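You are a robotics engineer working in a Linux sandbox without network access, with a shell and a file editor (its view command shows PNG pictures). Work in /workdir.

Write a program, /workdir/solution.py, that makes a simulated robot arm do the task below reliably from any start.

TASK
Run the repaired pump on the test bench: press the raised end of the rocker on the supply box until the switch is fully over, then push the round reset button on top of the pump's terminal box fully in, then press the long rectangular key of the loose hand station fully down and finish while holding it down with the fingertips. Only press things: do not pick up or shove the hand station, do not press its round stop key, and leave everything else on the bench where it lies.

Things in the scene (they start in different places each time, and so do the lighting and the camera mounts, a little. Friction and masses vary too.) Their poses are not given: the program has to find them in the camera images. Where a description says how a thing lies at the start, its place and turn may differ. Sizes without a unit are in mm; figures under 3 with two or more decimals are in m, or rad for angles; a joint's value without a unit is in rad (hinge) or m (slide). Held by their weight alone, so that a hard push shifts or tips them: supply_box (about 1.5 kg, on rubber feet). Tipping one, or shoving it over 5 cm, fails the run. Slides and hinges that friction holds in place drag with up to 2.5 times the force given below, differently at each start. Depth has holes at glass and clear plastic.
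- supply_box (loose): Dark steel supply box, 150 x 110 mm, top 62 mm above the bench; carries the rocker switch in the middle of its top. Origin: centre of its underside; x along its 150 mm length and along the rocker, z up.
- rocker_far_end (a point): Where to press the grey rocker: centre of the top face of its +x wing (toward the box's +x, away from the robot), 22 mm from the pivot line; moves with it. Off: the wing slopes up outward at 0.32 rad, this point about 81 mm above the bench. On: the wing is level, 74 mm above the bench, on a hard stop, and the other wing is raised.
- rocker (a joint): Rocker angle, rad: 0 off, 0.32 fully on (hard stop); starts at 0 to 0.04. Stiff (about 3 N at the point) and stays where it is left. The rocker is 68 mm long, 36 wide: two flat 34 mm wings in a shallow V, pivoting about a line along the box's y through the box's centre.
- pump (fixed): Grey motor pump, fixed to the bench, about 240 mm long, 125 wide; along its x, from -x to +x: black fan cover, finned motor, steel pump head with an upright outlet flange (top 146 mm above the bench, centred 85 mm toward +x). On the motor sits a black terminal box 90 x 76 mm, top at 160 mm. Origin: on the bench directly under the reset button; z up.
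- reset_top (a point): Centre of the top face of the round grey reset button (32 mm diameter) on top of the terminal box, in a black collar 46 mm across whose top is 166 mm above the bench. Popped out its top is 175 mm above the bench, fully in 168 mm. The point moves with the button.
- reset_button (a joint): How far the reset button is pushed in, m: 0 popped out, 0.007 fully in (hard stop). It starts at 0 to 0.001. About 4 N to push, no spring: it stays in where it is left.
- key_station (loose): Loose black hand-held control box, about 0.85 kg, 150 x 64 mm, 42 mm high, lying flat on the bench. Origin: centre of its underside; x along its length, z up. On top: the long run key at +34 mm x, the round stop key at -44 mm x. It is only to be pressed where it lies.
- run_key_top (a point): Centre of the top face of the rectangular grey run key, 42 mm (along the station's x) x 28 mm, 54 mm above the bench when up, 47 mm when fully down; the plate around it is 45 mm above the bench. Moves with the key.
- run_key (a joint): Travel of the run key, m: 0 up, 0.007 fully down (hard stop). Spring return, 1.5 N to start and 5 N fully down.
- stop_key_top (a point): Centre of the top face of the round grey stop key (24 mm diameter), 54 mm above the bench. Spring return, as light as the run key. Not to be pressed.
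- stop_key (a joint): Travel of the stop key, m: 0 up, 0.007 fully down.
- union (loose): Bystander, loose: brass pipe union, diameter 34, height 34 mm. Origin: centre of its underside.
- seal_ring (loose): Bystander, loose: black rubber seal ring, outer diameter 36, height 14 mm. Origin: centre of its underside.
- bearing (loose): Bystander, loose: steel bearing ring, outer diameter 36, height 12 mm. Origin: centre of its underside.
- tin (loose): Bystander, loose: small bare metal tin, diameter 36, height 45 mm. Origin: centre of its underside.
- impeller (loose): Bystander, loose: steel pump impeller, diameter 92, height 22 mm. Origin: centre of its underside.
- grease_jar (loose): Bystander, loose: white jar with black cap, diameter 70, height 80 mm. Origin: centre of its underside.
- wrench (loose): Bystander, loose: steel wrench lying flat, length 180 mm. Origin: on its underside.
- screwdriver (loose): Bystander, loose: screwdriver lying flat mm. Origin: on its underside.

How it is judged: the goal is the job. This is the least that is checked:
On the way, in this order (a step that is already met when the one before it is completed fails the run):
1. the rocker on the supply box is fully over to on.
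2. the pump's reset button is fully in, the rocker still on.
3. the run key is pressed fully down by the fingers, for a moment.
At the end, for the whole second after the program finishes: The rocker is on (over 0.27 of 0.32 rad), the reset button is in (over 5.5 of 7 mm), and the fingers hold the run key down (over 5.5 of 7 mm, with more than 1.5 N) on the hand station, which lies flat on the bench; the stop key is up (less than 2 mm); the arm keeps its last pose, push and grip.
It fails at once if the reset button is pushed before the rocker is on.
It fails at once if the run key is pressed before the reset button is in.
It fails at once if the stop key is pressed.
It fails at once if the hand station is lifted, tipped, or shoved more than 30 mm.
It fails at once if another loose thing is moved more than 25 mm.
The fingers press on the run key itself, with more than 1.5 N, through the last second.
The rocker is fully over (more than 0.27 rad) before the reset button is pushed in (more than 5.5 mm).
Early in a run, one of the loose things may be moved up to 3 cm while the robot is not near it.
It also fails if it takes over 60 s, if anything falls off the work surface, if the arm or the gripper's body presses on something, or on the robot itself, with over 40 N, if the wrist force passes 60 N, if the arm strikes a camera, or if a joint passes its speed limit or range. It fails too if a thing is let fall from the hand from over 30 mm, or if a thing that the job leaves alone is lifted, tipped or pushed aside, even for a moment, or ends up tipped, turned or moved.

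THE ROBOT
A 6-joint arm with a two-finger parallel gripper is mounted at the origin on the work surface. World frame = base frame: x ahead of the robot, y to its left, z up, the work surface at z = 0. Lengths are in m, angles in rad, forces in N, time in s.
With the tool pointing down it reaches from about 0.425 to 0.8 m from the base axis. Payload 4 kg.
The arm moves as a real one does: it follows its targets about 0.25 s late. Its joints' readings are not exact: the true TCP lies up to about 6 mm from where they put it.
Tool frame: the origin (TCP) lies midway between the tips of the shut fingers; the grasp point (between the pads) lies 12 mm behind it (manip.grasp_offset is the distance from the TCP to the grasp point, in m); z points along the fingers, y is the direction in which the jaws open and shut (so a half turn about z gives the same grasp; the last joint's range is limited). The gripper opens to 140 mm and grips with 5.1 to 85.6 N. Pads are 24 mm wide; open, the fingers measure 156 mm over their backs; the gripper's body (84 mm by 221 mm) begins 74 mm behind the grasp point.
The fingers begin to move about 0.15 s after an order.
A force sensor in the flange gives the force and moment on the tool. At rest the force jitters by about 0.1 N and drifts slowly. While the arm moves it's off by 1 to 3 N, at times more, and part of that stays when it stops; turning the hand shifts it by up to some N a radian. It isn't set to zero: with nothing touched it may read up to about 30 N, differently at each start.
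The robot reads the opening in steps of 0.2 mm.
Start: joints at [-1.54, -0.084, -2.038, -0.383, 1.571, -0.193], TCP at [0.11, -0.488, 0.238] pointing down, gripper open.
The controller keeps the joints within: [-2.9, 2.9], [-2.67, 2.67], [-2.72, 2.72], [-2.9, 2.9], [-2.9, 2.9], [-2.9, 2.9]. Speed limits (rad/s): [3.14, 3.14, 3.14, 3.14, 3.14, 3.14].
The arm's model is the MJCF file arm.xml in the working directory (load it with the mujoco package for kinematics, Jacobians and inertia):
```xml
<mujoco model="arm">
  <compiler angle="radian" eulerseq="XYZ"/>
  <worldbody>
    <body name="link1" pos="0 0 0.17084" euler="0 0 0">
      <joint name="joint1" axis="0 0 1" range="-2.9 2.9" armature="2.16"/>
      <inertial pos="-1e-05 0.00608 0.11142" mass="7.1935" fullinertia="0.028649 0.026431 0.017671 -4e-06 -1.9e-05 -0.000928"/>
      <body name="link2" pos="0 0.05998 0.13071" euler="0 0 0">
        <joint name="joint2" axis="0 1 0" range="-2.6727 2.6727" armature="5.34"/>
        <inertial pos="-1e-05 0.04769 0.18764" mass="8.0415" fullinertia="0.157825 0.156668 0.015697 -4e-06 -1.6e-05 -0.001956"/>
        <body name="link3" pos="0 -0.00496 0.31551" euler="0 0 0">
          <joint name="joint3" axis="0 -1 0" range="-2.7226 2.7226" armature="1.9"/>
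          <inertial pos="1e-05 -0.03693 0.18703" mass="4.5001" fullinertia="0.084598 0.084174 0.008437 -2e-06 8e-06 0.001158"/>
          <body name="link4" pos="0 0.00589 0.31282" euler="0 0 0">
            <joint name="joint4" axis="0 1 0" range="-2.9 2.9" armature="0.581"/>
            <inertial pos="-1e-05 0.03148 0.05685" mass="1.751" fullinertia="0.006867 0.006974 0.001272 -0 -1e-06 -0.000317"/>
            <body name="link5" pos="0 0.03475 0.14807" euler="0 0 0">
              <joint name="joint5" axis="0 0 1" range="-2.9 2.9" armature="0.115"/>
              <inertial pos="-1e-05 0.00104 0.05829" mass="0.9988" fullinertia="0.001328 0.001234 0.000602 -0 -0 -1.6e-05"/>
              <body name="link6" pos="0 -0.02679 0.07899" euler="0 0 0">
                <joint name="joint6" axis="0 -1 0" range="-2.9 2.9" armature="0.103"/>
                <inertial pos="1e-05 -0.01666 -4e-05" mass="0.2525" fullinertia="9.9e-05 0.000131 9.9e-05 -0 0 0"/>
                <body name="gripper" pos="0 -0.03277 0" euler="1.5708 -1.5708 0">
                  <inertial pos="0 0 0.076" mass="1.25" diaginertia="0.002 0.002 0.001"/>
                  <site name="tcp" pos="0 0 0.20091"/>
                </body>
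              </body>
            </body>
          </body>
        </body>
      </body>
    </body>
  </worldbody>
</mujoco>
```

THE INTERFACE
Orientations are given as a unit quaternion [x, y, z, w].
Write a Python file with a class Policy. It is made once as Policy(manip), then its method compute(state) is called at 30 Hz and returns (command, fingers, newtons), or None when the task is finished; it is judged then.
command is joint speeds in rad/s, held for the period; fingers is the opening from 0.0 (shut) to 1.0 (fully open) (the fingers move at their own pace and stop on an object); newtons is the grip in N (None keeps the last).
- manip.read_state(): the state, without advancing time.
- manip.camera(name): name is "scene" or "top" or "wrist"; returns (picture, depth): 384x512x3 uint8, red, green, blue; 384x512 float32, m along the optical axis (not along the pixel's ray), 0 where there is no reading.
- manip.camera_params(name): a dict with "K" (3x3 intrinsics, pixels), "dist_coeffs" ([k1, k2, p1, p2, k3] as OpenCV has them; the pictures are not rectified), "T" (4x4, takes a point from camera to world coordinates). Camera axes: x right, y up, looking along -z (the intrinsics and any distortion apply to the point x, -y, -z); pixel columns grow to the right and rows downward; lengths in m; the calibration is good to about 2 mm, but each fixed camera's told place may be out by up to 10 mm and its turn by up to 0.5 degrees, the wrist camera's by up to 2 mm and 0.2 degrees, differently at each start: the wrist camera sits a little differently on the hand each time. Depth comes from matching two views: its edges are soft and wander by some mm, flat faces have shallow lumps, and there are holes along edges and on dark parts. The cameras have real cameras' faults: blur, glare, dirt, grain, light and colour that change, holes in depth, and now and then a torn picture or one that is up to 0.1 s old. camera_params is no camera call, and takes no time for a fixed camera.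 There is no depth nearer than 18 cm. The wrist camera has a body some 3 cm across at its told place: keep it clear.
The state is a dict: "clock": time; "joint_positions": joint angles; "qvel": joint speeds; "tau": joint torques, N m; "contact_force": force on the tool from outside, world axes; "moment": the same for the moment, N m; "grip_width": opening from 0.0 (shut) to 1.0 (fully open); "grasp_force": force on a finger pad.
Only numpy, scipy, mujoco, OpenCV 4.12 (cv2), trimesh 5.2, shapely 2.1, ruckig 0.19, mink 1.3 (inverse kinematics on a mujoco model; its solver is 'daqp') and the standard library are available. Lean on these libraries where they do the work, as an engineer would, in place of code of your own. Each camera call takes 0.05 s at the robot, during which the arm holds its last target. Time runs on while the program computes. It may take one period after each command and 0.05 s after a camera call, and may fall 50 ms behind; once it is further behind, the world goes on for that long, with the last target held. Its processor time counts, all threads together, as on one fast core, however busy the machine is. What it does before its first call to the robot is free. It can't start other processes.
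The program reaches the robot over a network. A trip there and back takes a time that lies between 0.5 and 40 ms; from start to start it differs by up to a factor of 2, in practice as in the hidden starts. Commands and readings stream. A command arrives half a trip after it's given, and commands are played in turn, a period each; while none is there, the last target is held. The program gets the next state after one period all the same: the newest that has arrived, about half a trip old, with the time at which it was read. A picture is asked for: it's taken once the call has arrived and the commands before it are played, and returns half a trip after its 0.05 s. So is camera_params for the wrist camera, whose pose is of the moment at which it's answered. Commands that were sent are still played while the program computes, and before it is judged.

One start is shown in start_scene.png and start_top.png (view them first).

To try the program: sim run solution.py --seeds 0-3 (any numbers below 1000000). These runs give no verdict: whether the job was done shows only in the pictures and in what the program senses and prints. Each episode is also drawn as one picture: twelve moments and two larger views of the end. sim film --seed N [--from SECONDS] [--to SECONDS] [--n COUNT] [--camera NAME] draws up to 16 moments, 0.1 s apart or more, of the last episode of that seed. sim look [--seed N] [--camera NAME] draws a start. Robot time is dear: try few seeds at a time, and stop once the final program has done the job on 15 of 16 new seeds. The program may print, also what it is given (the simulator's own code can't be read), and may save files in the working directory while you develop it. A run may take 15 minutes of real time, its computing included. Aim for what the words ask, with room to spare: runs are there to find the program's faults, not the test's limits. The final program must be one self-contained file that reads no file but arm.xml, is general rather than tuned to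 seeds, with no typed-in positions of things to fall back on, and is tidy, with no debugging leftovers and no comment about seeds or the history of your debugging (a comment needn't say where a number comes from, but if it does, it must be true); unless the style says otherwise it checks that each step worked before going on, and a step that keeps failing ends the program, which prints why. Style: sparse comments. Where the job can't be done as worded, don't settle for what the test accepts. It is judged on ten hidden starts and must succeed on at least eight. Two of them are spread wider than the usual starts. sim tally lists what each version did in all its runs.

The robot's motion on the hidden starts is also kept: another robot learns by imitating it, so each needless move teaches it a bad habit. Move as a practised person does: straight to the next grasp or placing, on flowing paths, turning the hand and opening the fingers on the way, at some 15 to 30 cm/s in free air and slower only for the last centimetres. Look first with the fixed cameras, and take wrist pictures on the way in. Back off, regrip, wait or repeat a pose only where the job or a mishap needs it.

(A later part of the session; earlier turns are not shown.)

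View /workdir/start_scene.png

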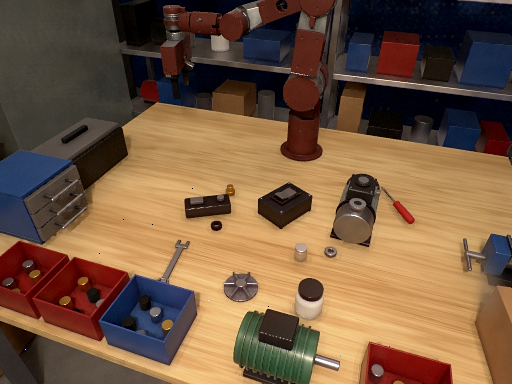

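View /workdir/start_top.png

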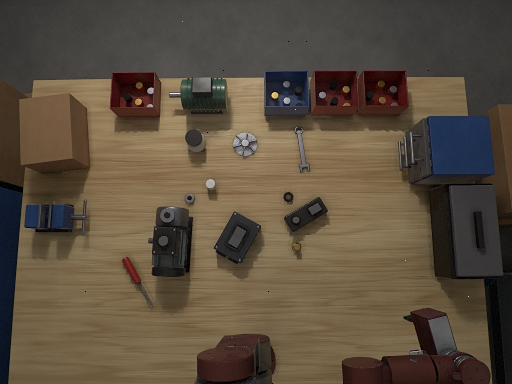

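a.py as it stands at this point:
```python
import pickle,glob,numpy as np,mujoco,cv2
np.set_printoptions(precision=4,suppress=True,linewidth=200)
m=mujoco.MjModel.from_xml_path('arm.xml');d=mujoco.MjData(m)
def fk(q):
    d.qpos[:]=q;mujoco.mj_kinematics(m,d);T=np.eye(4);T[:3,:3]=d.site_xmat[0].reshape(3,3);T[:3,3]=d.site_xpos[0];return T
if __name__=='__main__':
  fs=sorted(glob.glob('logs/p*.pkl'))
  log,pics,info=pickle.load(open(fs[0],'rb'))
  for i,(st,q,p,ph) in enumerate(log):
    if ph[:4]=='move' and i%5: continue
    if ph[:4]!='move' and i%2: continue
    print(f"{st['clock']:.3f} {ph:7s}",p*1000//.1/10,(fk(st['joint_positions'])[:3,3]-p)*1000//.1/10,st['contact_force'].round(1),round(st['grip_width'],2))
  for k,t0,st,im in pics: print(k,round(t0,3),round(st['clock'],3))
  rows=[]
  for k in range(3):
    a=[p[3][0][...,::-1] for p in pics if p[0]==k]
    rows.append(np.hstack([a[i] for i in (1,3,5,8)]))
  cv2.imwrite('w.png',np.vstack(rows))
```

```bash
cd /workdir; cat > solution.py <<'E'
"""Start the pump: rocker on, reset button in, then hold the hand station's run key down.

The top camera gives a first pose of each part. Wrist depth pictures taken on the way in
refine it, and each press is made with the shut fingertips and confirmed by feel.
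"""
from dataclasses import dataclass
from typing import Callable

import cv2
import mink
import mujoco
import numpy as np
import ruckig
from scipy import ndimage
from scipy.optimize import least_squares
from scipy.special import expit

cv2.setNumThreads(1)

DT = 1 / 30
UP = np.array([0.0, 0.0, 1.0])

CELL = 0.004
MAP_ORIGIN = np.array([0.0, -0.8])
MAP_SHAPE = (250, 400)
MAP_XY = np.moveaxis(np.indices(MAP_SHAPE), 0, -1) * CELL + MAP_ORIGIN
RELIEF_DEPTH = 0.012        # how far below its top face a part's shape is compared
EDGE_SOFTNESS = 0.0008


class Failure(Exception):
    pass


# ---------------------------------------------------------------- the parts

def rectangle_distance(u, v, length, width):
    return np.maximum(np.abs(u) - length / 2, np.abs(v) - width / 2)


def slab(u, v, length, width):
    return expit(-rectangle_distance(u, v, length, width) / EDGE_SOFTNESS)


def disc(u, v, diameter):
    return expit((diameter / 2 - np.hypot(u, v)) / EDGE_SOFTNESS)


def supply_box_relief(u, v):
    wings = 0.006 + np.tan(0.3) * np.maximum(u, 0)
    return 0.006 * slab(u, v, 0.090, 0.056) + wings * slab(u, v, 0.068, 0.036)


def terminal_box_relief(u, v):
    return 0.006 * disc(u, v, 0.046) + 0.009 * disc(u, v, 0.032)


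def station_relief(u, v):
    return 0.009 * (slab(u - 0.034, v, 0.042, 0.028) + disc(u + 0.044, v, 0.024))


@dataclass(frozen=True)
class Part:
    name: str
    size: tuple             # of the top face
    top: float              # height of the top face
    relief: Callable        # height above the top face, in the part's own frame
    press_x: float          # the press point, along the part's x
    up_z: float             # its height before the press
    down_z: float           # and on the hard stop
    stop_force: float       # more than the part can resist with before its hard stop

    def shape(self, u, v):
        return self.relief(u, v) + RELIEF_DEPTH * (slab(u, v, *self.size) - 1)

    def press_point(self, pose):
        return pose[:2] + self.press_x * heading(pose[2])


ROCKER = Part("rocker", (0.150, 0.110), 0.062, supply_box_relief, 0.022, 0.081, 0.074, 10.5)
RESET = Part("reset button", (0.090, 0.076), 0.160, terminal_box_relief, 0.0, 0.175, 0.168, 12.5)
RUN_KEY = Part("run key", (0.150, 0.064), 0.045, station_relief, 0.034, 0.054, 0.047, 7.5)


# ---------------------------------------------------------------- vision

def heading(angle):
    return np.array([np.cos(angle), np.sin(angle)])


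def bearing(p):
    return np.arctan2(p[..., 1], p[..., 0])


def to_local(xy, pose):
    x, y = xy[..., 0] - pose[0], xy[..., 1] - pose[1]
    c, s = np.cos(pose[2]), np.sin(pose[2])
    return c * x + s * y, c * y - s * x


class Lens:
    def __init__(self, params):
        self.K = np.array(params["K"])
        pixels = np.mgrid[:384, :512][::-1].reshape(2, -1).T.astype(np.float32)
        flat = cv2.undistortPoints(pixels[:, None], self.K, np.array(params["dist_coeffs"]))
        flat = flat.reshape(384, 512, 2)
        self.rays = np.dstack([flat[..., 0], -flat[..., 1], -np.ones((384, 512))])

    def points(self, depth, pose, mask):
        return (self.rays[mask] * depth[mask][:, None]) @ pose[:3, :3].T + pose[:3, 3]

    def pixel(self, point, pose):
        local = (point - pose[:3, 3]) @ pose[:3, :3] * [1, -1, -1]
        return (self.K @ local)[:2] / local[2]


def rasterise(points, origin, shape):
    """Highest point in each cell, -inf where there is none."""
    cells = np.round((points[:, :2] - origin) / CELL).astype(int)
    inside = ((cells >= 0) & (cells < shape)).all(axis=1)
    heights = np.full(shape, -np.inf)
    np.maximum.at(heights, tuple(cells[inside].T), points[inside, 2])
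    return heights.astype(np.float32)


def level_with_bench(points):
    """Take the camera's height and tilt errors out of the heights, using the bench top."""
    x, y, z = points.T
    bench = points[(np.abs(z) < 0.03) & (x > 0.2) & (x < 0.85) & (np.abs(y) < 0.55)][::5]
    basis = np.c_[bench[:, :2], np.ones(len(bench))]
    inliers = np.ones(len(bench), bool)
    for tolerance in (0.012, 0.006, 0.005):
        plane = np.linalg.lstsq(basis[inliers], bench[inliers, 2], rcond=None)[0]
        inliers = np.abs(basis @ plane - bench[:, 2]) < tolerance
    return np.c_[x, y, z - points[:, :2] @ plane[:2] - plane[2]]


def height_map(points):
    heights = rasterise(points, MAP_ORIGIN, MAP_SHAPE)
    nearest = ndimage.distance_transform_edt(np.isinf(heights), return_distances=False, return_indices=True)
    return cv2.medianBlur(heights[tuple(nearest)], 3)


def square_grid(half_cells):
    return np.moveaxis(np.mgrid[-half_cells:half_cells + 1, -half_cells:half_cells + 1], 0, -1) * CELL


def correlate(image, template):
    return cv2.matchTemplate(image.astype(np.float32), template.astype(np.float32), cv2.TM_CCORR)


def find_outline(part, heights):
    """Pose (x, y, turn) of a free-standing top face of the part's size and height, or None."""
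    on_top = np.abs(heights - part.top - 0.003) < 0.014
    lower = heights < part.top - 0.018
    half, slack = int(np.hypot(*part.size) / 2 / CELL) + 5, 7
    margin = half + slack

    reach = np.linalg.norm(MAP_XY, axis=-1)
    usable = (reach > 0.33) & (reach < 0.9) & (MAP_XY[..., 0] > 0.12)
    filled = ndimage.uniform_filter(on_top.astype(np.float32), int(0.7 * part.size[1] / CELL))
    labels, count = ndimage.label((filled > 0.75) & usable)
    on_top, lower = np.pad(on_top, margin), np.pad(lower, margin)

    templates = []
    for turn in np.arange(0, np.pi, np.pi / 24):
        distance = rectangle_distance(*to_local(square_grid(half), (0, 0, turn)), *part.size)
        face, rim = distance < -0.002, (distance > 0.004) & (distance < 0.016)
        templates.append((turn, face / face.sum(), rim / rim.sum()))

    best_score, best_pose = 0.6, None
    for centre in ndimage.center_of_mass(labels > 0, labels, range(1, count + 1)):
        i, j = np.round(centre).astype(int)
        window = np.s_[i:i + 2 * margin + 1, j:j + 2 * margin + 1]
        for turn, face, rim in templates:
            score = correlate(on_top[window], face) * correlate(lower[window], rim)
            if score.max() > best_score:
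                shift = np.array(np.unravel_index(score.argmax(), score.shape)) - slack
                best_score, best_pose = score.max(), np.r_[MAP_XY[i, j] + shift * CELL, turn]
    return best_pose


def orient_station(pose, points, brightness):
    """Turn the pose so that the model's keys lie on the bright patches."""
    face = rectangle_distance(*to_local(points, pose), *RUN_KEY.size) < -0.008
    face &= points[:, 2] > RUN_KEY.top - RELIEF_DEPTH
    contrast = brightness[face] - brightness[face].mean()
    options = (pose, pose + [0, 0, np.pi])
    return max(options, key=lambda option: contrast @ RUN_KEY.relief(*to_local(points[face], option)))


@dataclass
class Sighting:
    pose: np.ndarray
    z_error: float          # where the arm's readings put the part, less its true height
    standing: float         # height of the press point above its hard stop; nan if hidden


def fit_part(part, points, guess, either_way):
    """Fit the part's shape to wrist-camera points near the guessed pose; None if it isn't there."""
    bench = points[np.abs(points[:, 2]) < 0.025, 2]
    if len(bench) < 200:
        return None
    z_guess = np.median(bench)
    points = points - (part.top + z_guess) * UP

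    half, slack = int(np.hypot(*part.size) / 2 / CELL) + 3, 14
    heights = rasterise(points, guess[:2] - (half + slack) * CELL, (2 * (half + slack) + 1,) * 2)
    seen = np.isfinite(heights)
    heights = np.clip(heights, -RELIEF_DEPTH, 0.025) * seen
    moments = np.dstack([heights ** 2, -2 * heights, seen])
    turns = guess[2] + np.radians(np.arange(-24, 25, 8))
    best_cost, pose = np.inf, None
    for turn in np.r_[turns, turns + np.pi] if either_way else turns:
        u, v = to_local(square_grid(half), (0, 0, turn))
        weight, shape = rectangle_distance(u, v, *part.size) < 0.012, part.shape(u, v)
        overlap = correlate(seen, weight)
        cost = correlate(moments, np.dstack([weight, weight * shape, weight * shape ** 2]))
        cost = np.where(overlap > 0.4 * weight.sum(), cost / np.maximum(overlap, 1), np.inf)
        if cost.min() < best_cost:
            shift = np.array(np.unravel_index(cost.argmin(), cost.shape)) - slack
            best_cost, pose = cost.min(), np.r_[guess[:2] + shift * CELL, turn]
    if pose is None:
        return None

    points = points[rectangle_distance(*to_local(points, pose), *part.size) < 0.012]
    points = points[::1 + len(points) // 2500]

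    def misfit(x):
        return np.maximum(points[:, 2] - x[3], -RELIEF_DEPTH) - part.shape(*to_local(points, x))

    fit = least_squares(misfit, np.r_[pose, 0.0], loss="soft_l1", f_scale=0.002,
                        x_scale=[1, 1, 20, 1], ftol=1e-3, gtol=None, max_nfev=12)
    u, v = to_local(points, fit.x)
    matches = np.abs(fit.fun) < 0.003
    raised = part.relief(u, v) > 0.008
    under_tip = np.hypot(u - part.press_x, v) < 0.010
    standing = np.nan
    if under_tip.sum() >= 8:
        standing = np.median(points[under_tip, 2]) - fit.x[3] + part.top - part.down_z
    sighting = Sighting(fit.x[:3], z_guess + fit.x[3], standing)
    sighting.q = (matches.mean(), raised.sum(), matches[raised].mean(), fit.x[3], fit.nfev)
    return sighting
E
cat > c.py <<'E'
from a import *
import solution as S, time
for i in range(8):
    g=pickle.load(open(f'data/g{i}.pkl','rb')); L=S.Lens(g['top_p']); im,dep=g['top'][0]; t=time.time()
    P=S.level_with_bench(L.points(dep,g['top_p']['T'],dep>0)); H=S.height_map(P)
    o=[S.find_outline(p,H) for p in (S.ROCKER,S.RESET,S.RUN_KEY)]; o[2]=S.orient_station(o[2],P,im[dep>0].mean(1))
    print(i,[(x[:2],round(np.degrees(x[2]))) for x in o],round(time.time()-t,2))
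M=[[],[],[]]
for f in sorted(glob.glob('logs/p*.pkl')):
    log,pics,info=pickle.load(open(f,'rb'))
    sts=sorted([l[0] for l in log]+[p[2] for p in pics],key=lambda s:s['clock'])
    t=np.array([s['clock'] for s in sts]);Q=np.array([s['joint_positions'] for s in sts])
    L=S.Lens(info[3]); X=np.linalg.inv(fk(Q[0]))@info[3]['T']
    for k,part in enumerate((S.ROCKER,S.RESET,S.RUN_KEY)):
        guess=np.r_[info[2][k][1],info[2][k][2]]; print(part.name,guess)
        a=[p for p in pics if p[0]==k]
        def see(p,dt):
            q=[np.interp(p[2]['clock']+dt,t,Q[:,j]) for j in range(6)]; dep=p[3][1]
            mask=np.zeros(dep.shape,bool);mask[::2,::2]=dep[::2,::2]>0.205
            P=L.points(dep,fk(q)@X,mask); t0=time.time()
            return S.fit_part(part,P,guess,True),time.time()-t0,P
        ref,_,_=see(a[-1],0); r=np.r_[part.press_point(ref.pose),ref.z_error]; print('  ref',r)
        for p in a:
            s,tt,P=see(p,0); s2,_,_=see(p,-.05)
            if s is None or s2 is None: print('  none');continue
            e=np.r_[part.press_point(s.pose),s.z_error]-r; e2=np.r_[part.press_point(s2.pose),s2.z_error]-r
            dl=e2-e; print('  ',(e*1e3).round(1),(e2*1e3).round(1),'dt %.3f'%(.05*(e@dl)/(dl@dl+1e-12)),'gap %.3f'%(p[2]['clock']-p[1]),round(np.degrees(s.pose[2])),np.round(s.standing*1e3,1),np.array(s.q),'%.3f'%tt)
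            if p is a[5] or p is a[4]:
                u,v=S.to_local(P,s.pose); M[k].append(np.c_[u,v,P[:,2]-s.z_error-part.top])
ims=[]
for k,part in enumerate((S.ROCKER,S.RESET,S.RUN_KEY)):
    P=np.vstack(M[k]); ij=np.round(P[:,:2]/.001+90).astype(int); ok=((ij>=0)&(ij<181)).all(1)
    A=np.zeros((181,181));N=A.copy();np.add.at(A,tuple(ij[ok].T),np.maximum(P[ok,2],-.012));np.add.at(N,tuple(ij[ok].T),1)
    h=cv2.blur(A,(2,2))/np.maximum(cv2.blur(N,(2,2)),1e-9); u,v=np.mgrid[-90:91,-90:91]*.001
    print((h[::3,90]*1e3).round(1));print((h[80,::3]*1e3).round(1))
    ims.append(np.vstack([cv2.applyColorMap(np.clip((x+.013)/.04*255,0,255).astype(np.uint8),cv2.COLORMAP_TURBO) for x in (h,part.shape(u,v))]))
cv2.imwrite('w.png',cv2.resize(np.hstack(ims),None,fx=3,fy=3))
E
OMP_NUM_THREADS=1 OPENBLAS_NUM_THREADS=1 python c.py
```

View /workdir/w.png

```text
0 [(array([0.392, 0.316]), 7), (array([ 0.612, -0.344]), 0), (array([ 0.556, -0.02 ]), 270)] 0.31
1 [(array([ 0.464, -0.408]), 120), (array([ 0.496, -0.08 ]), 0), (array([0.464, 0.3  ]), 37)] 0.28
2 [(array([0.42 , 0.236]), 142), (array([ 0.608, -0.008]), 142), (array([ 0.408, -0.424]), 60)] 0.22
3 [(array([0.548, 0.088]), 37), (array([ 0.46 , -0.288]), 7), (array([0.464, 0.228]), 45)] 0.28
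4 [(array([0.536, 0.396]), 127), (array([ 0.648, -0.02 ]), 165), (array([ 0.516, -0.344]), 300)] 0.29
5 [(array([ 0.4  , -0.244]), 172), (array([0.6  , 0.236]), 165), (array([ 0.512, -0.012]), 225)] 0.27
6 [(array([ 0.444, -0.276]), 45), (array([0.408, 0.236]), 0), (array([ 0.496, -0.092]), 180)] 0.24
7 [(array([ 0.504, -0.36 ]), 150), (array([0.468, 0.024]), 0), (array([0.44 , 0.388]), 7)] 0.26
rocker [0.544  0.088  0.6545]
  ref [ 0.5677  0.0919 -0.0022]
   [-0.1 17.1 -2.2] [1.1 5.1 0.9] dt -0.068 gap 0.067 41 6.4 [  0.8973 268.       0.903    0.0018   5.    ] 0.089
   [ 0.5 12.6 -1.8] [0.7 4.1 0.6] dt -0.072 gap 0.067 40 6.3 [  0.9043 301.       0.9136   0.0013   6.    ] 0.087
   [ 0.3 12.5 -2.8] [0.4 3.7 0.2] dt -0.068 gap 0.067 40 6.3 [  0.9109 321.       0.8816   0.0013   6.    ] 0.100
   [-0.3 11.2 -3.7] [-0.3  3.  -0.1] dt -0.065 gap 0.067 41 6.3 [  0.9017 356.       0.9073   0.0011   6.    ] 0.099
   [ 0.3  9.2 -4.2] [-0.   2.4 -0.3] dt -0.064 gap 0.067 40 6.3 [  0.9044 382.       0.8822   0.0009   8.    ] 0.105
   [-0.2  7.1 -5.3] [ 0.   1.6 -0.5] dt -0.060 gap 0.067 40 6.2 [  0.9122 237.       0.827    0.0009   6.    ] 0.091
   [ 0.1  5.9 -6.4] [-0.3  1.2 -0.9] dt -0.060 gap 0.067 40 6.8 [  0.9212 275.       0.8327   0.0008   7.    ] 0.103
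   [-0.2  2.2 -5.9] [-0.4  0.6 -0.8] dt -0.059 gap 0.067 40 6.7 [  0.9175 378.       0.836    0.001    6.    ] 0.110
   [0. 0. 0.] [-0.2  0.2  0.1] dt 0.000 gap 0.000 39 5.5 [  0.9191 336.       0.8631   0.0009   8.    ] 0.092
reset button [ 0.456  -0.288   0.1309]
  ref [ 0.4627 -0.2991 -0.0024]
   [-10.5 -14.1   5.2] [-3.  -4.6  1.4] dt -0.072 gap 0.067 8 nan [0.8791 5.     0.6    0.0011 8.    ] 0.096
   [ -8.6 -11.4   1.6] [-2.2 -3.5  0.1] dt -0.070 gap 0.067 9 6.2 [  0.8916 124.       0.9113   0.0003   8.    ] 0.088
   [-14.5 -20.5   1.6] [ -8.7 -12.7   0.9] dt -0.129 gap 0.067 8 6.7 [  0.9139 138.       0.913   -0.0001   7.    ] 0.094
   [ -7.3 -10.5  -1.2] [-1.7 -2.8 -0.4] dt -0.067 gap 0.067 9 6.4 [  0.9212 143.       0.9231   0.       4.    ] 0.068
   [-5.3 -7.9 -2.3] [-1.  -2.  -0.6] dt -0.065 gap 0.067 9 6.7 [  0.9455 159.       0.9748  -0.0002   7.    ] 0.077
   [-4.1 -8.2 -2.8] [-0.8 -1.8 -0.7] dt -0.064 gap 0.067 9 6.7 [  0.9606 168.       0.9821  -0.0002   7.    ] 0.076
   [-3.6 -6.5 -5.5] [-0.7 -1.3 -1.1] dt -0.063 gap 0.067 9 6.9 [  0.9584 191.       0.9634  -0.0001   6.    ] 0.080
   [-1.7 -2.4 -5.7] [-0.4 -0.5 -1. ] dt -0.061 gap 0.067 10 6.6 [  0.9549 229.       0.9476   0.0002   8.    ] 0.086
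   [0. 0. 0.] [ 0.1 -0.1  0. ] dt 0.000 gap 0.000 10 6.7 [  0.9381 249.       0.8956   0.0003   8.    ] 0.083
run key [0.468  0.228  0.7854]
  ref [ 0.4911  0.2408 -0.0045]
   [-5.  15.8 -2.6] [-0.   4.7  0.5] dt -0.066 gap 0.067 51 9.1 [  0.8675 111.       0.9099  -0.0009   6.    ] 0.079
   [-3.8 11.8 -2.9] [-0.5  3.3  0.2] dt -0.066 gap 0.067 51 8.8 [  0.8722 114.       0.9386  -0.0011   5.    ] 0.081
   [-3.5 10.8 -3.9] [-0.8  3.2 -0.1] dt -0.067 gap 0.067 51 9.2 [  0.8739 247.       0.8462  -0.0013   5.    ] 0.084
   [-3.2  8.9 -5.4] [-1.1  2.  -0.5] dt -0.062 gap 0.067 51 9.0 [  0.8866 232.       0.9181  -0.0015   5.    ] 0.084
   [-2.1  6.6 -5.9] [-0.3  1.5 -0.5] dt -0.059 gap 0.067 50 9.1 [  0.8881 136.       0.875   -0.0016   5.    ] 0.077
   [-0.9  5.7 -6.3] [-0.1  1.4 -0.6] dt -0.059 gap 0.067 50 8.6 [  0.8936 195.       0.8872  -0.0015   6.    ] 0.084
   [-0.   3.3 -6.3] [0.1 0.3 0. ] dt -0.051 gap 0.058 50 8.9 [  0.8987 187.       0.861   -0.0017   6.    ] 0.087
   [-0.2  1.  -5.4] [ 0.  0. -0.] dt -0.050 gap 0.058 49 9.0 [  0.9092 177.       0.8757  -0.0017   6.    ] 0.091
   [0. 0. 0.] [0.  0.1 0.1] dt 0.000 gap 0.000 49 9.0 [  0.9111 187.       0.877   -0.0016   8.    ] 0.092
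rocker [ 0.464  -0.408   2.0944]
  ref [ 0.4744 -0.4277 -0.0021]
   [13.6  7.4 -0.6] [3.  1.8 1.6] dt -0.063 gap 0.058 301 5.6 [  0.8977 276.       0.8623   0.0017   6.    ] 0.099
   [13.   6.6 -2. ] [4.2 2.7 0.8] dt -0.072 gap 0.067 301 5.9 [  0.8997 284.       0.8521   0.0014   6.    ] 0.102
   [ 9.8  4.1 -2.3] [1.7 1.6 0.8] dt -0.059 gap 0.058 300 7.0 [  0.9148 305.       0.8787   0.0011   7.    ] 0.104
   [ 8.7  3.6 -3.9] [1.5 1.3 0.6] dt -0.057 gap 0.058 301 6.7 [  0.9135 334.       0.8772   0.0009   7.    ] 0.103
   [ 7.   4.  -6.5] [ 2.   1.5 -0.4] dt -0.062 gap 0.067 300 7.1 [  0.9154 357.       0.8824   0.0009   5.    ] 0.097
   [ 5.5  1.9 -5.5] [1.  0.8 0.3] dt -0.054 gap 0.058 300 6.3 [  0.9137 392.       0.8801   0.0007   5.    ] 0.099
   [  5.8   1.8 -10.7] [ 2.8  1.2 -4.2] dt -0.085 gap 0.058 300 6.7 [  0.9103 251.       0.7968   0.0007   4.    ] 0.096
   [ 1.1  0.5 -6.2] [-0.   0.2 -0.9] dt -0.058 gap 0.067 300 7.2 [  0.8956 183.       0.6721   0.0009   7.    ] 0.080
   [0. 0. 0.] [-0.  -0.   0.1] dt 0.000 gap 0.000 300 7.5 [  0.894  158.       0.481    0.0009   7.    ] 0.092
reset button [ 0.492 -0.08   0.   ]
  ref [ 0.4918 -0.0818 -0.0017]
   [-27.6  21.8 362.3] [-26.    9.5  25.1] dt -0.054 gap 0.058 7 nan [ 1.      0.         nan  0.3567 12.    ] 0.104
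   [-2.9 14.6  5.5] [-0.5  5.4  2.5] dt -0.080 gap 0.067 1 5.2 [ 0.8755 70.      0.8286  0.0027  5.    ] 0.073
   [-2.5 11.6  2.4] [-0.2  2.7  1.5] dt -0.065 gap 0.058 1 5.4 [  0.8721 106.       0.8774   0.0021   6.    ] 0.068
   [-2.5 11.   0. ] [0.3 1.7 0.8] dt -0.057 gap 0.058 1 5.9 [  0.902  125.       0.928    0.0013   6.    ] 0.070
   [-2.1  9.2 -1.2] [-0.1  2.1  0.4] dt -0.063 gap 0.067 2 6.2 [  0.9095 132.       0.9621   0.0007   6.    ] 0.072
   [-1.4  7.3 -2.6] [0.  0.9 0.4] dt -0.054 gap 0.058 2 5.9 [  0.8989 148.       0.9257   0.0005   7.    ] 0.071
   [-0.8  5.4 -4.9] [0.2 0.5 0.1] dt -0.052 gap 0.058 1 6.3 [  0.93   148.       0.9189   0.0003   6.    ] 0.069
   [-0.6  2.2 -6. ] [-0.1  0.4 -0.9] dt -0.059 gap 0.067 1 6.4 [  0.9289 152.       0.8618   0.0002   4.    ] 0.069
   [0. 0. 0.] [-0.  -0.   0.1] dt 0.000 gap 0.000 1 6.4 [  0.9417 152.       0.8553   0.0002   6.    ] 0.074
run key [0.464  0.3    0.6545]
  ref [ 0.4822  0.3183 -0.0046]
   [-5.2 13.4 -0.6] [-0.5  2.5  1.8] dt -0.058 gap 0.058 42 9.0 [  0.8558 220.       0.9045  -0.0009   5.    ] 0.086
   [-3.4 12.7 -1.7] [-0.9  3.9  1. ] dt -0.068 gap 0.067 42 8.9 [  0.8784 123.       0.9024  -0.0012   4.    ] 0.074
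   [-2.5  9.6 -2.6] [-1.   1.8  1.2] dt -0.057 gap 0.058 43 9.1 [  0.8791 132.       0.9015  -0.0015   5.    ] 0.080
   [-2.2  7.9 -4.7] [-0.6  1.   0.9] dt -0.052 gap 0.058 43 9.0 [  0.8881 271.       0.8745  -0.0015   4.    ] 0.084
   [-2.6  6.4 -6.6] [-0.9  1.6 -0.1] dt -0.057 gap 0.067 42 9.2 [  0.8997 129.       0.907   -0.0015   4.    ] 0.080
   [-0.8  4.6 -5.4] [-0.6  0.7  0.8] dt -0.048 gap 0.058 41 8.9 [  0.8978 149.       0.9396  -0.0015   5.    ] 0.080
   [-0.4  3.  -6.3] [-0.4  0.4  0.5] dt -0.048 gap 0.058 42 8.9 [  0.904  136.       0.8456  -0.0016   7.    ] 0.090
   [ -0.2   2.1 -10.2] [-0.1  1.3 -4.9] dt -0.096 gap 0.067 42 9.4 [ 0.8969 96.      0.8021 -0.0018  4.    ] 0.078
   [0. 0. 0.] [ 0.  -0.   0.1] dt 0.000 gap 0.000 42 nan [ 0.8919 36.      0.5833 -0.0019  8.    ] 0.092
rocker [0.42   0.236  2.4871]
  ref [ 0.4305  0.2195 -0.0024]
   [-4.6 14.1 -2.4] [1.  3.6 0.6] dt -0.060 gap 0.058 326 4.6 [  0.8887 275.       0.7891   0.0014   6.    ] 0.087
   [-4.  13.3 -2.8] [ 0.2  4.7 -0.1] dt -0.070 gap 0.067 326 5.4 [  0.8952 303.       0.7954   0.0011   5.    ] 0.089
   [-2.5  9.6 -2.5] [0.6 2.6 0.2] dt -0.062 gap 0.058 326 5.6 [  0.9034 322.       0.8075   0.0009   5.    ] 0.093
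   [-2.9  9.6 -3.6] [ 0.3  2.1 -0. ] dt -0.059 gap 0.058 325 6.0 [  0.9154 345.       0.8522   0.0008   5.    ] 0.089
   [-3.2  9.1 -4.9] [-0.6  2.3 -0.7] dt -0.065 gap 0.067 325 5.9 [  0.9183 259.       0.8571   0.0007   5.    ] 0.097
   [-2.1  6.8 -4.7] [-0.1  1.  -0. ] dt -0.055 gap 0.058 325 5.8 [  0.9218 290.       0.8724   0.0008   6.    ] 0.092
   [-1.4  4.8 -5.4] [-0.1  0.4 -0. ] dt -0.052 gap 0.058 325 5.8 [  0.9137 301.       0.8605   0.0008   7.    ] 0.094
   [-0.9  1.5 -5.6] [-0.2  0.3 -0.1] dt -0.051 gap 0.058 324 nan [  0.9112 263.       0.7567   0.001    6.    ] 0.095
   [0. 0. 0.] [-0.1  0.2  0.1] dt 0.000 gap 0.000 324 nan [  0.9055 204.       0.7255   0.001    6.    ] 0.095
reset button [ 0.608  -0.008   2.4871]
  ref [ 0.5999 -0.0135 -0.0036]
   [448.6  41.7  24.8] [ 0.4 -5.8  4.2] dt -0.050 gap 0.058 637 nan [ 1.      0.         nan  0.0159 12.    ] 0.051
   [  3.3 -11.    4.7] [ 0.8 -2.9  0.4] dt -0.065 gap 0.058 148 5.9 [  0.8828 172.       0.9302   0.0002   7.    ] 0.080
   [  8.4 -23.    6.3] [  5.5 -14.4   4.1] dt -0.136 gap 0.067 146 6.3 [  0.9056 171.       0.9064  -0.0003   7.    ] 0.080
   [  4.5 -10.9   0.8] [ 0.3 -2.  -0.2] dt -0.060 gap 0.058 148 6.4 [  0.9313 155.       0.9355  -0.       5.    ] 0.064
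   [ 3.1 -8.6 -1.7] [ 0.2 -1.4 -0.1] dt -0.059 gap 0.058 147 6.7 [  0.9428 156.       0.9679  -0.0001   6.    ] 0.048
   [ 4.  -8.2 -3.7] [ 0.8 -2.  -0.7] dt -0.065 gap 0.067 148 6.5 [  0.9527 161.       0.9503   0.       7.    ] 0.048
   [ 2.9 -5.4 -4.6] [ 0.  -0.6 -0.3] dt -0.054 gap 0.058 148 6.5 [  0.9515 178.       0.9888   0.0001   7.    ] 0.049
   [ 0.9 -2.2 -4.9] [-0.1 -0.2 -0.1] dt -0.051 gap 0.058 148 6.6 [  0.9369 191.       0.9058   0.0002   8.    ] 0.051
   [0. 0. 0.] [ 0.  -0.1  0.1] dt 0.000 gap 0.000 149 6.7 [  0.9382 129.       0.8915   0.0003   8.    ] 0.069
run key [ 0.408  -0.424   1.0472]
  ref [ 0.418  -0.3979 -0.0059]
   [-10.1  -9.3  -2.2] [-1.2 -1.2  0.2] dt -0.056 gap 0.058 56 9.0 [  0.8697 209.       0.866   -0.0017   5.    ] 0.062
   [-7.  -7.9 -2.7] [-0.8 -1.1  0. ] dt -0.057 gap 0.058 56 9.5 [  0.8867 235.       0.7915  -0.002    6.    ] 0.066
   [-7.  -8.1 -5. ] [-1.6 -1.8 -0.7] dt -0.063 gap 0.067 56 9.0 [  0.879  130.       0.8231  -0.002    5.    ] 0.056
   [-4.3 -5.9 -5.3] [-0.3 -0.4 -0.1] dt -0.052 gap 0.058 56 9.5 [  0.9002 148.       0.7905  -0.0021   5.    ] 0.080
   [-3.5 -3.7 -6.4] [ 0.2 -0.4  0.1] dt -0.050 gap 0.058 57 9.3 [  0.8992 171.       0.7427  -0.002    5.    ] 0.078
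   [-1.5 -2.9 -6.5] [ 0.2 -0.1  0. ] dt -0.050 gap 0.058 57 9.3 [  0.9032 206.       0.8058  -0.0021   5.    ] 0.067
   [-1.  -2.6 -7.5] [ 0.2 -0.4 -1. ] dt -0.057 gap 0.067 57 9.2 [  0.9032 244.       0.8115  -0.002    5.    ] 0.079
   [-0.5 -0.4 -5.7] [0.5 0.6 0. ] dt -0.048 gap 0.058 57 9.2 [  0.8948 173.       0.7803  -0.0019   5.    ] 0.079
   [0. 0. 0.] [0.2 0.1 0.1] dt 0.000 gap 0.000 57 9.6 [  0.8951 156.       0.7692  -0.002    5.    ] 0.080
rocker [0.392  0.316  0.1309]
  ref [ 0.4166  0.3272 -0.0005]
   [-8.4 11.8 -0.5] [-0.8  2.   2.4] dt -0.056 gap 0.058 13 5.9 [  0.8572 243.       0.7901   0.002    6.    ] 0.061
   [-7.5 11.5 -1.1] [-1.7  3.4  1.4] dt -0.066 gap 0.067 13 5.2 [  0.8867 306.       0.8137   0.0015   6.    ] 0.095
   [-6.1  9.8 -1.5] [-1.5  3.   1.1] dt -0.067 gap 0.067 13 5.9 [  0.8917 219.       0.8539   0.0012   7.    ] 0.091
   [-5.6  8.9 -2.2] [-0.9  2.   1.2] dt -0.059 gap 0.058 13 6.3 [  0.8998 244.       0.8484   0.0011   8.    ] 0.100
   [-4.5  8.1 -3. ] [-0.7  1.6  0.9] dt -0.057 gap 0.058 13 6.6 [  0.9085 268.       0.8358   0.0008   5.    ] 0.085
   [-4.6  8.3 -4.8] [-1.3  2.3 -0.2] dt -0.064 gap 0.067 13 5.9 [  0.9102 302.       0.8609   0.0005   4.    ] 0.087
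   [-2.7  4.9 -4.4] [-0.5  0.5  0.4] dt -0.052 gap 0.058 13 6.0 [  0.9113 333.       0.8769   0.0005   6.    ] 0.096
   [-1.6  1.8 -5.3] [-0.4  0.3  0.1] dt -0.051 gap 0.058 13 6.4 [  0.911  265.       0.7774   0.0005   6.    ] 0.098
   [0. 0. 0.] [0.  0.1 0.1] dt 0.000 gap 0.000 12 7.9 [  0.8973 245.       0.6939   0.0005   5.    ] 0.097
reset button [ 0.612 -0.344  0.   ]
  ref [ 0.6097 -0.3392 -0.0019]
   [ -5.7 -16.6   2. ] [-1.9 -4.8  2.7] dt -0.070 gap 0.067 -4 nan [0.8678 0.        nan 0.0011 8.    ] 0.080
   [ -2.  -10.8   0.9] [-0.5 -1.7  0. ] dt -0.059 gap 0.058 -4 5.9 [  0.8759 141.       0.8652  -0.0013   5.    ] 0.071
   [ -2.2 -10.   -0.9] [-0.2 -1.4 -0.2] dt -0.058 gap 0.058 -3 6.0 [  0.9042 162.       0.9136  -0.0015   7.    ] 0.082
   [ -2.5 -11.   -1.9] [-0.5 -2.6 -0.5] dt -0.065 gap 0.067 -3 6.1 [  0.9319 169.       0.9408  -0.0013   7.    ] 0.076
   [-1.9 -7.5 -2.6] [ 0.2 -0.7 -0.2] dt -0.054 gap 0.058 -3 6.3 [  0.9456 172.       0.9651  -0.0013   7.    ] 0.077
   [-1.6 -7.4 -2.8] [-0.  -0.7 -0.4] dt -0.055 gap 0.058 -3 6.6 [  0.9447 187.       0.9519  -0.0012   7.    ] 0.080
   [-1.1 -7.8 -3.8] [-0.2 -1.6 -0.8] dt -0.062 gap 0.067 -3 6.6 [  0.9584 200.       0.97    -0.0009   5.    ] 0.069
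   [-0.6 -3.3 -3.8] [-0.1 -0.  -0.1] dt -0.051 gap 0.058 -2 6.6 [  0.94   185.       0.9135  -0.0006   9.    ] 0.079
   [0. 0. 0.] [-0.  -0.   0.1] dt 0.000 gap 0.000 -2 nan [ 0.9221 89.      0.6742 -0.0003  9.    ] 0.087
run key [ 0.556  -0.02    1.5708]
  ref [ 0.5546 -0.0459 -0.0033]
   [-4.7 12.8  1.3] [0.2 1.6 1.7] dt -0.056 gap 0.058 271 8.7 [  0.8773 187.       0.9091  -0.001    6.    ] 0.085
   [-3.8 10.3 -1.6] [-0.4  3.   1. ] dt -0.064 gap 0.067 271 8.9 [  0.8718 202.       0.901   -0.0016   5.    ] 0.075
   [-2.2  7.6 -3.4] [0.  1.2 1.1] dt -0.052 gap 0.058 271 9.0 [  0.8913 228.       0.8947  -0.002    5.    ] 0.093
   [-1.5  6.5 -5.4] [0.  1.2 0.9] dt -0.051 gap 0.058 271 9.0 [  0.8989 138.       0.8551  -0.0022   7.    ] 0.087
   [-0.8  4.7 -7.3] [-0.1  1.4 -0.4] dt -0.056 gap 0.067 270 9.1 [  0.8976 165.       0.8727  -0.0022   7.    ] 0.085
   [-1.   3.3 -6.3] [0.1 1.  0.8] dt -0.047 gap 0.058 270 8.8 [  0.9029 198.       0.8939  -0.0021   8.    ] 0.087
   [ 0.1  1.6 -6.6] [-0.1  0.3  0.4] dt -0.048 gap 0.058 270 9.1 [  0.8912 209.       0.8612  -0.0022   6.    ] 0.085
   [-0.2  0.8 -6.4] [-0.2  0.8 -0.8] dt -0.057 gap 0.067 270 9.4 [  0.884 140.      0.75   -0.002   7.   ] 0.083
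   [0. 0. 0.] [0.1 0.  0.1] dt 0.000 gap 0.000 270 nan [  0.8794 127.       0.7008  -0.002    7.    ] 0.100
[ -0.    0.   -0.  -12.  -12.   -0.   -3.7  -0.3   0.   -0.1   0.2   0.6  -0.    0.1   0.8   3.4   6.7   8.1   6.7   8.1  17.   12.8  13.   12.5  12.4  12.2  13.4  12.4  12.   12.   12.   12.5  13.6
  13.9  14.6  16.   16.7  17.7  18.8  19.5  20.1  12.8   0.9   1.8   7.2   7.7   2.3  -0.3  -0.2  -0.4  -0.5  -0.5   0.1  -0.1  -0.5  -2.  -11.7 -12.  -12.  -12.  -12. ]
[-12.  -12.  -12.  -12.  -12.  -12.  -12.  -12.  -12.  -12.  -12.  -11.9  -4.1  -0.5  -0.2  -0.   11.7  -0.3  15.8  -0.3  -0.2   3.6   9.    7.2   8.3  11.9  12.3  12.5  12.3  12.4  12.7  12.1  12.1
  12.5  12.5  12.7  11.    7.4   7.9   2.6  -0.4   0.4   0.1   0.2  -0.3   0.1  -0.    0.1  -3.3 -10.  -12.  -12.  -12.  -12.  -12.  -12.  -12.  -12.  -12.  -12.  -12. ]
[-12.  -12.  -12.  -12.  -12.  -12.  -12.  -12.  -12.  -12.  -12.  -12.  -12.  -12.  -12.   -8.4  -1.6   0.1   0.1   0.    0.3   0.3   0.7   4.8   6.4  10.3  14.2  14.2  14.2  14.1  14.5  14.4  14.7
  14.6  14.4  13.7   7.5   5.7   2.1  -0.1  -0.5  -0.    0.5  -0.   -0.5  -3.7 -12.  -12.  -12.  -12.  -12.  -12.  -12.  -12.  -12.  -12.  -12.  -12.  -12.  -12.  -12. ]
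[-12.  -12.  -12.  -12.  -12.  -12.  -12.  -12.  -12.  -12.  -12.  -12.  -12.  -12.  -12.  -12.   -9.7 -10.    9.1   0.3  -0.5  -0.3   0.1   2.2   5.6   5.9   9.8  13.9  14.2  14.4  14.2  14.5  14.1
  13.8  10.8   6.8   5.5   1.5   0.2  -0.1   0.    0.3  -1.8  -9.8  -0.  -12.  -12.   -0.   -0.  -12.  -12.  -12.  -12.  -12.  -12.  -12.  -12.  -12.  -12.  -12.  -12. ]
[-12.  -12.    0.   -0.    0.    0.   -3.8  -1.8  -0.7  -0.6   1.7   5.9   9.5  10.5  11.1  10.9  10.9  11.8  11.3  10.6   4.1   1.5   0.   -1.1  -0.6  -0.7  -0.8  -0.8  -0.7  -0.7  -1.   -0.2  -0.7
  -0.9   2.8   9.5  12.4  12.8  11.2  11.   11.4  10.8  11.   11.1  11.   14.6  11.1  11.1  11.    5.3   1.4  -1.4  -1.3  -1.1  -1.6  -4.4 -12.  -12.  -12.  -12.  -12. ]
[-12.  -12.  -12.  -12.  -12.  -12.  -12.  -12.  -12.  -12.  -12.  -12.  -12.  -12.  -12.  -12.  -12.  -12.  -12.  -10.8  -3.4   2.3  -1.2  -1.6  -1.   -0.6  -1.1  -1.2  -0.9   7.2  -0.6  -1.5  -0.3
  -0.8  -0.9  -0.9   0.9  -0.7  -0.3  -1.4  -1.7  -9.  -12.  -12.  -12.  -12.  -12.  -12.  -12.  -12.  -12.  -12.  -12.  -12.  -12.  -12.  -12.  -12.  -12.  -12.  -12. ]
/workdir/solution.py:242: RuntimeWarning: Mean of empty slice.
  sighting.q = (matches.mean(), raised.sum(), matches[raised].mean(), fit.x[3], fit.nfev)
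numpy/_core/_methods.py:144: RuntimeWarning: invalid value encountered in scalar divide
  ret = ret.dtype.type(ret / rcount)
scipy/optimize/_lsq/common.py:113: RuntimeWarning: invalid value encountered in divide
  p_norm = norm(suf / denom)
scipy/optimize/_lsq/common.py:115: RuntimeWarning: invalid value encountered in divide
  phi_prime = -np.sum(suf ** 2 / denom**3) / p_norm
```

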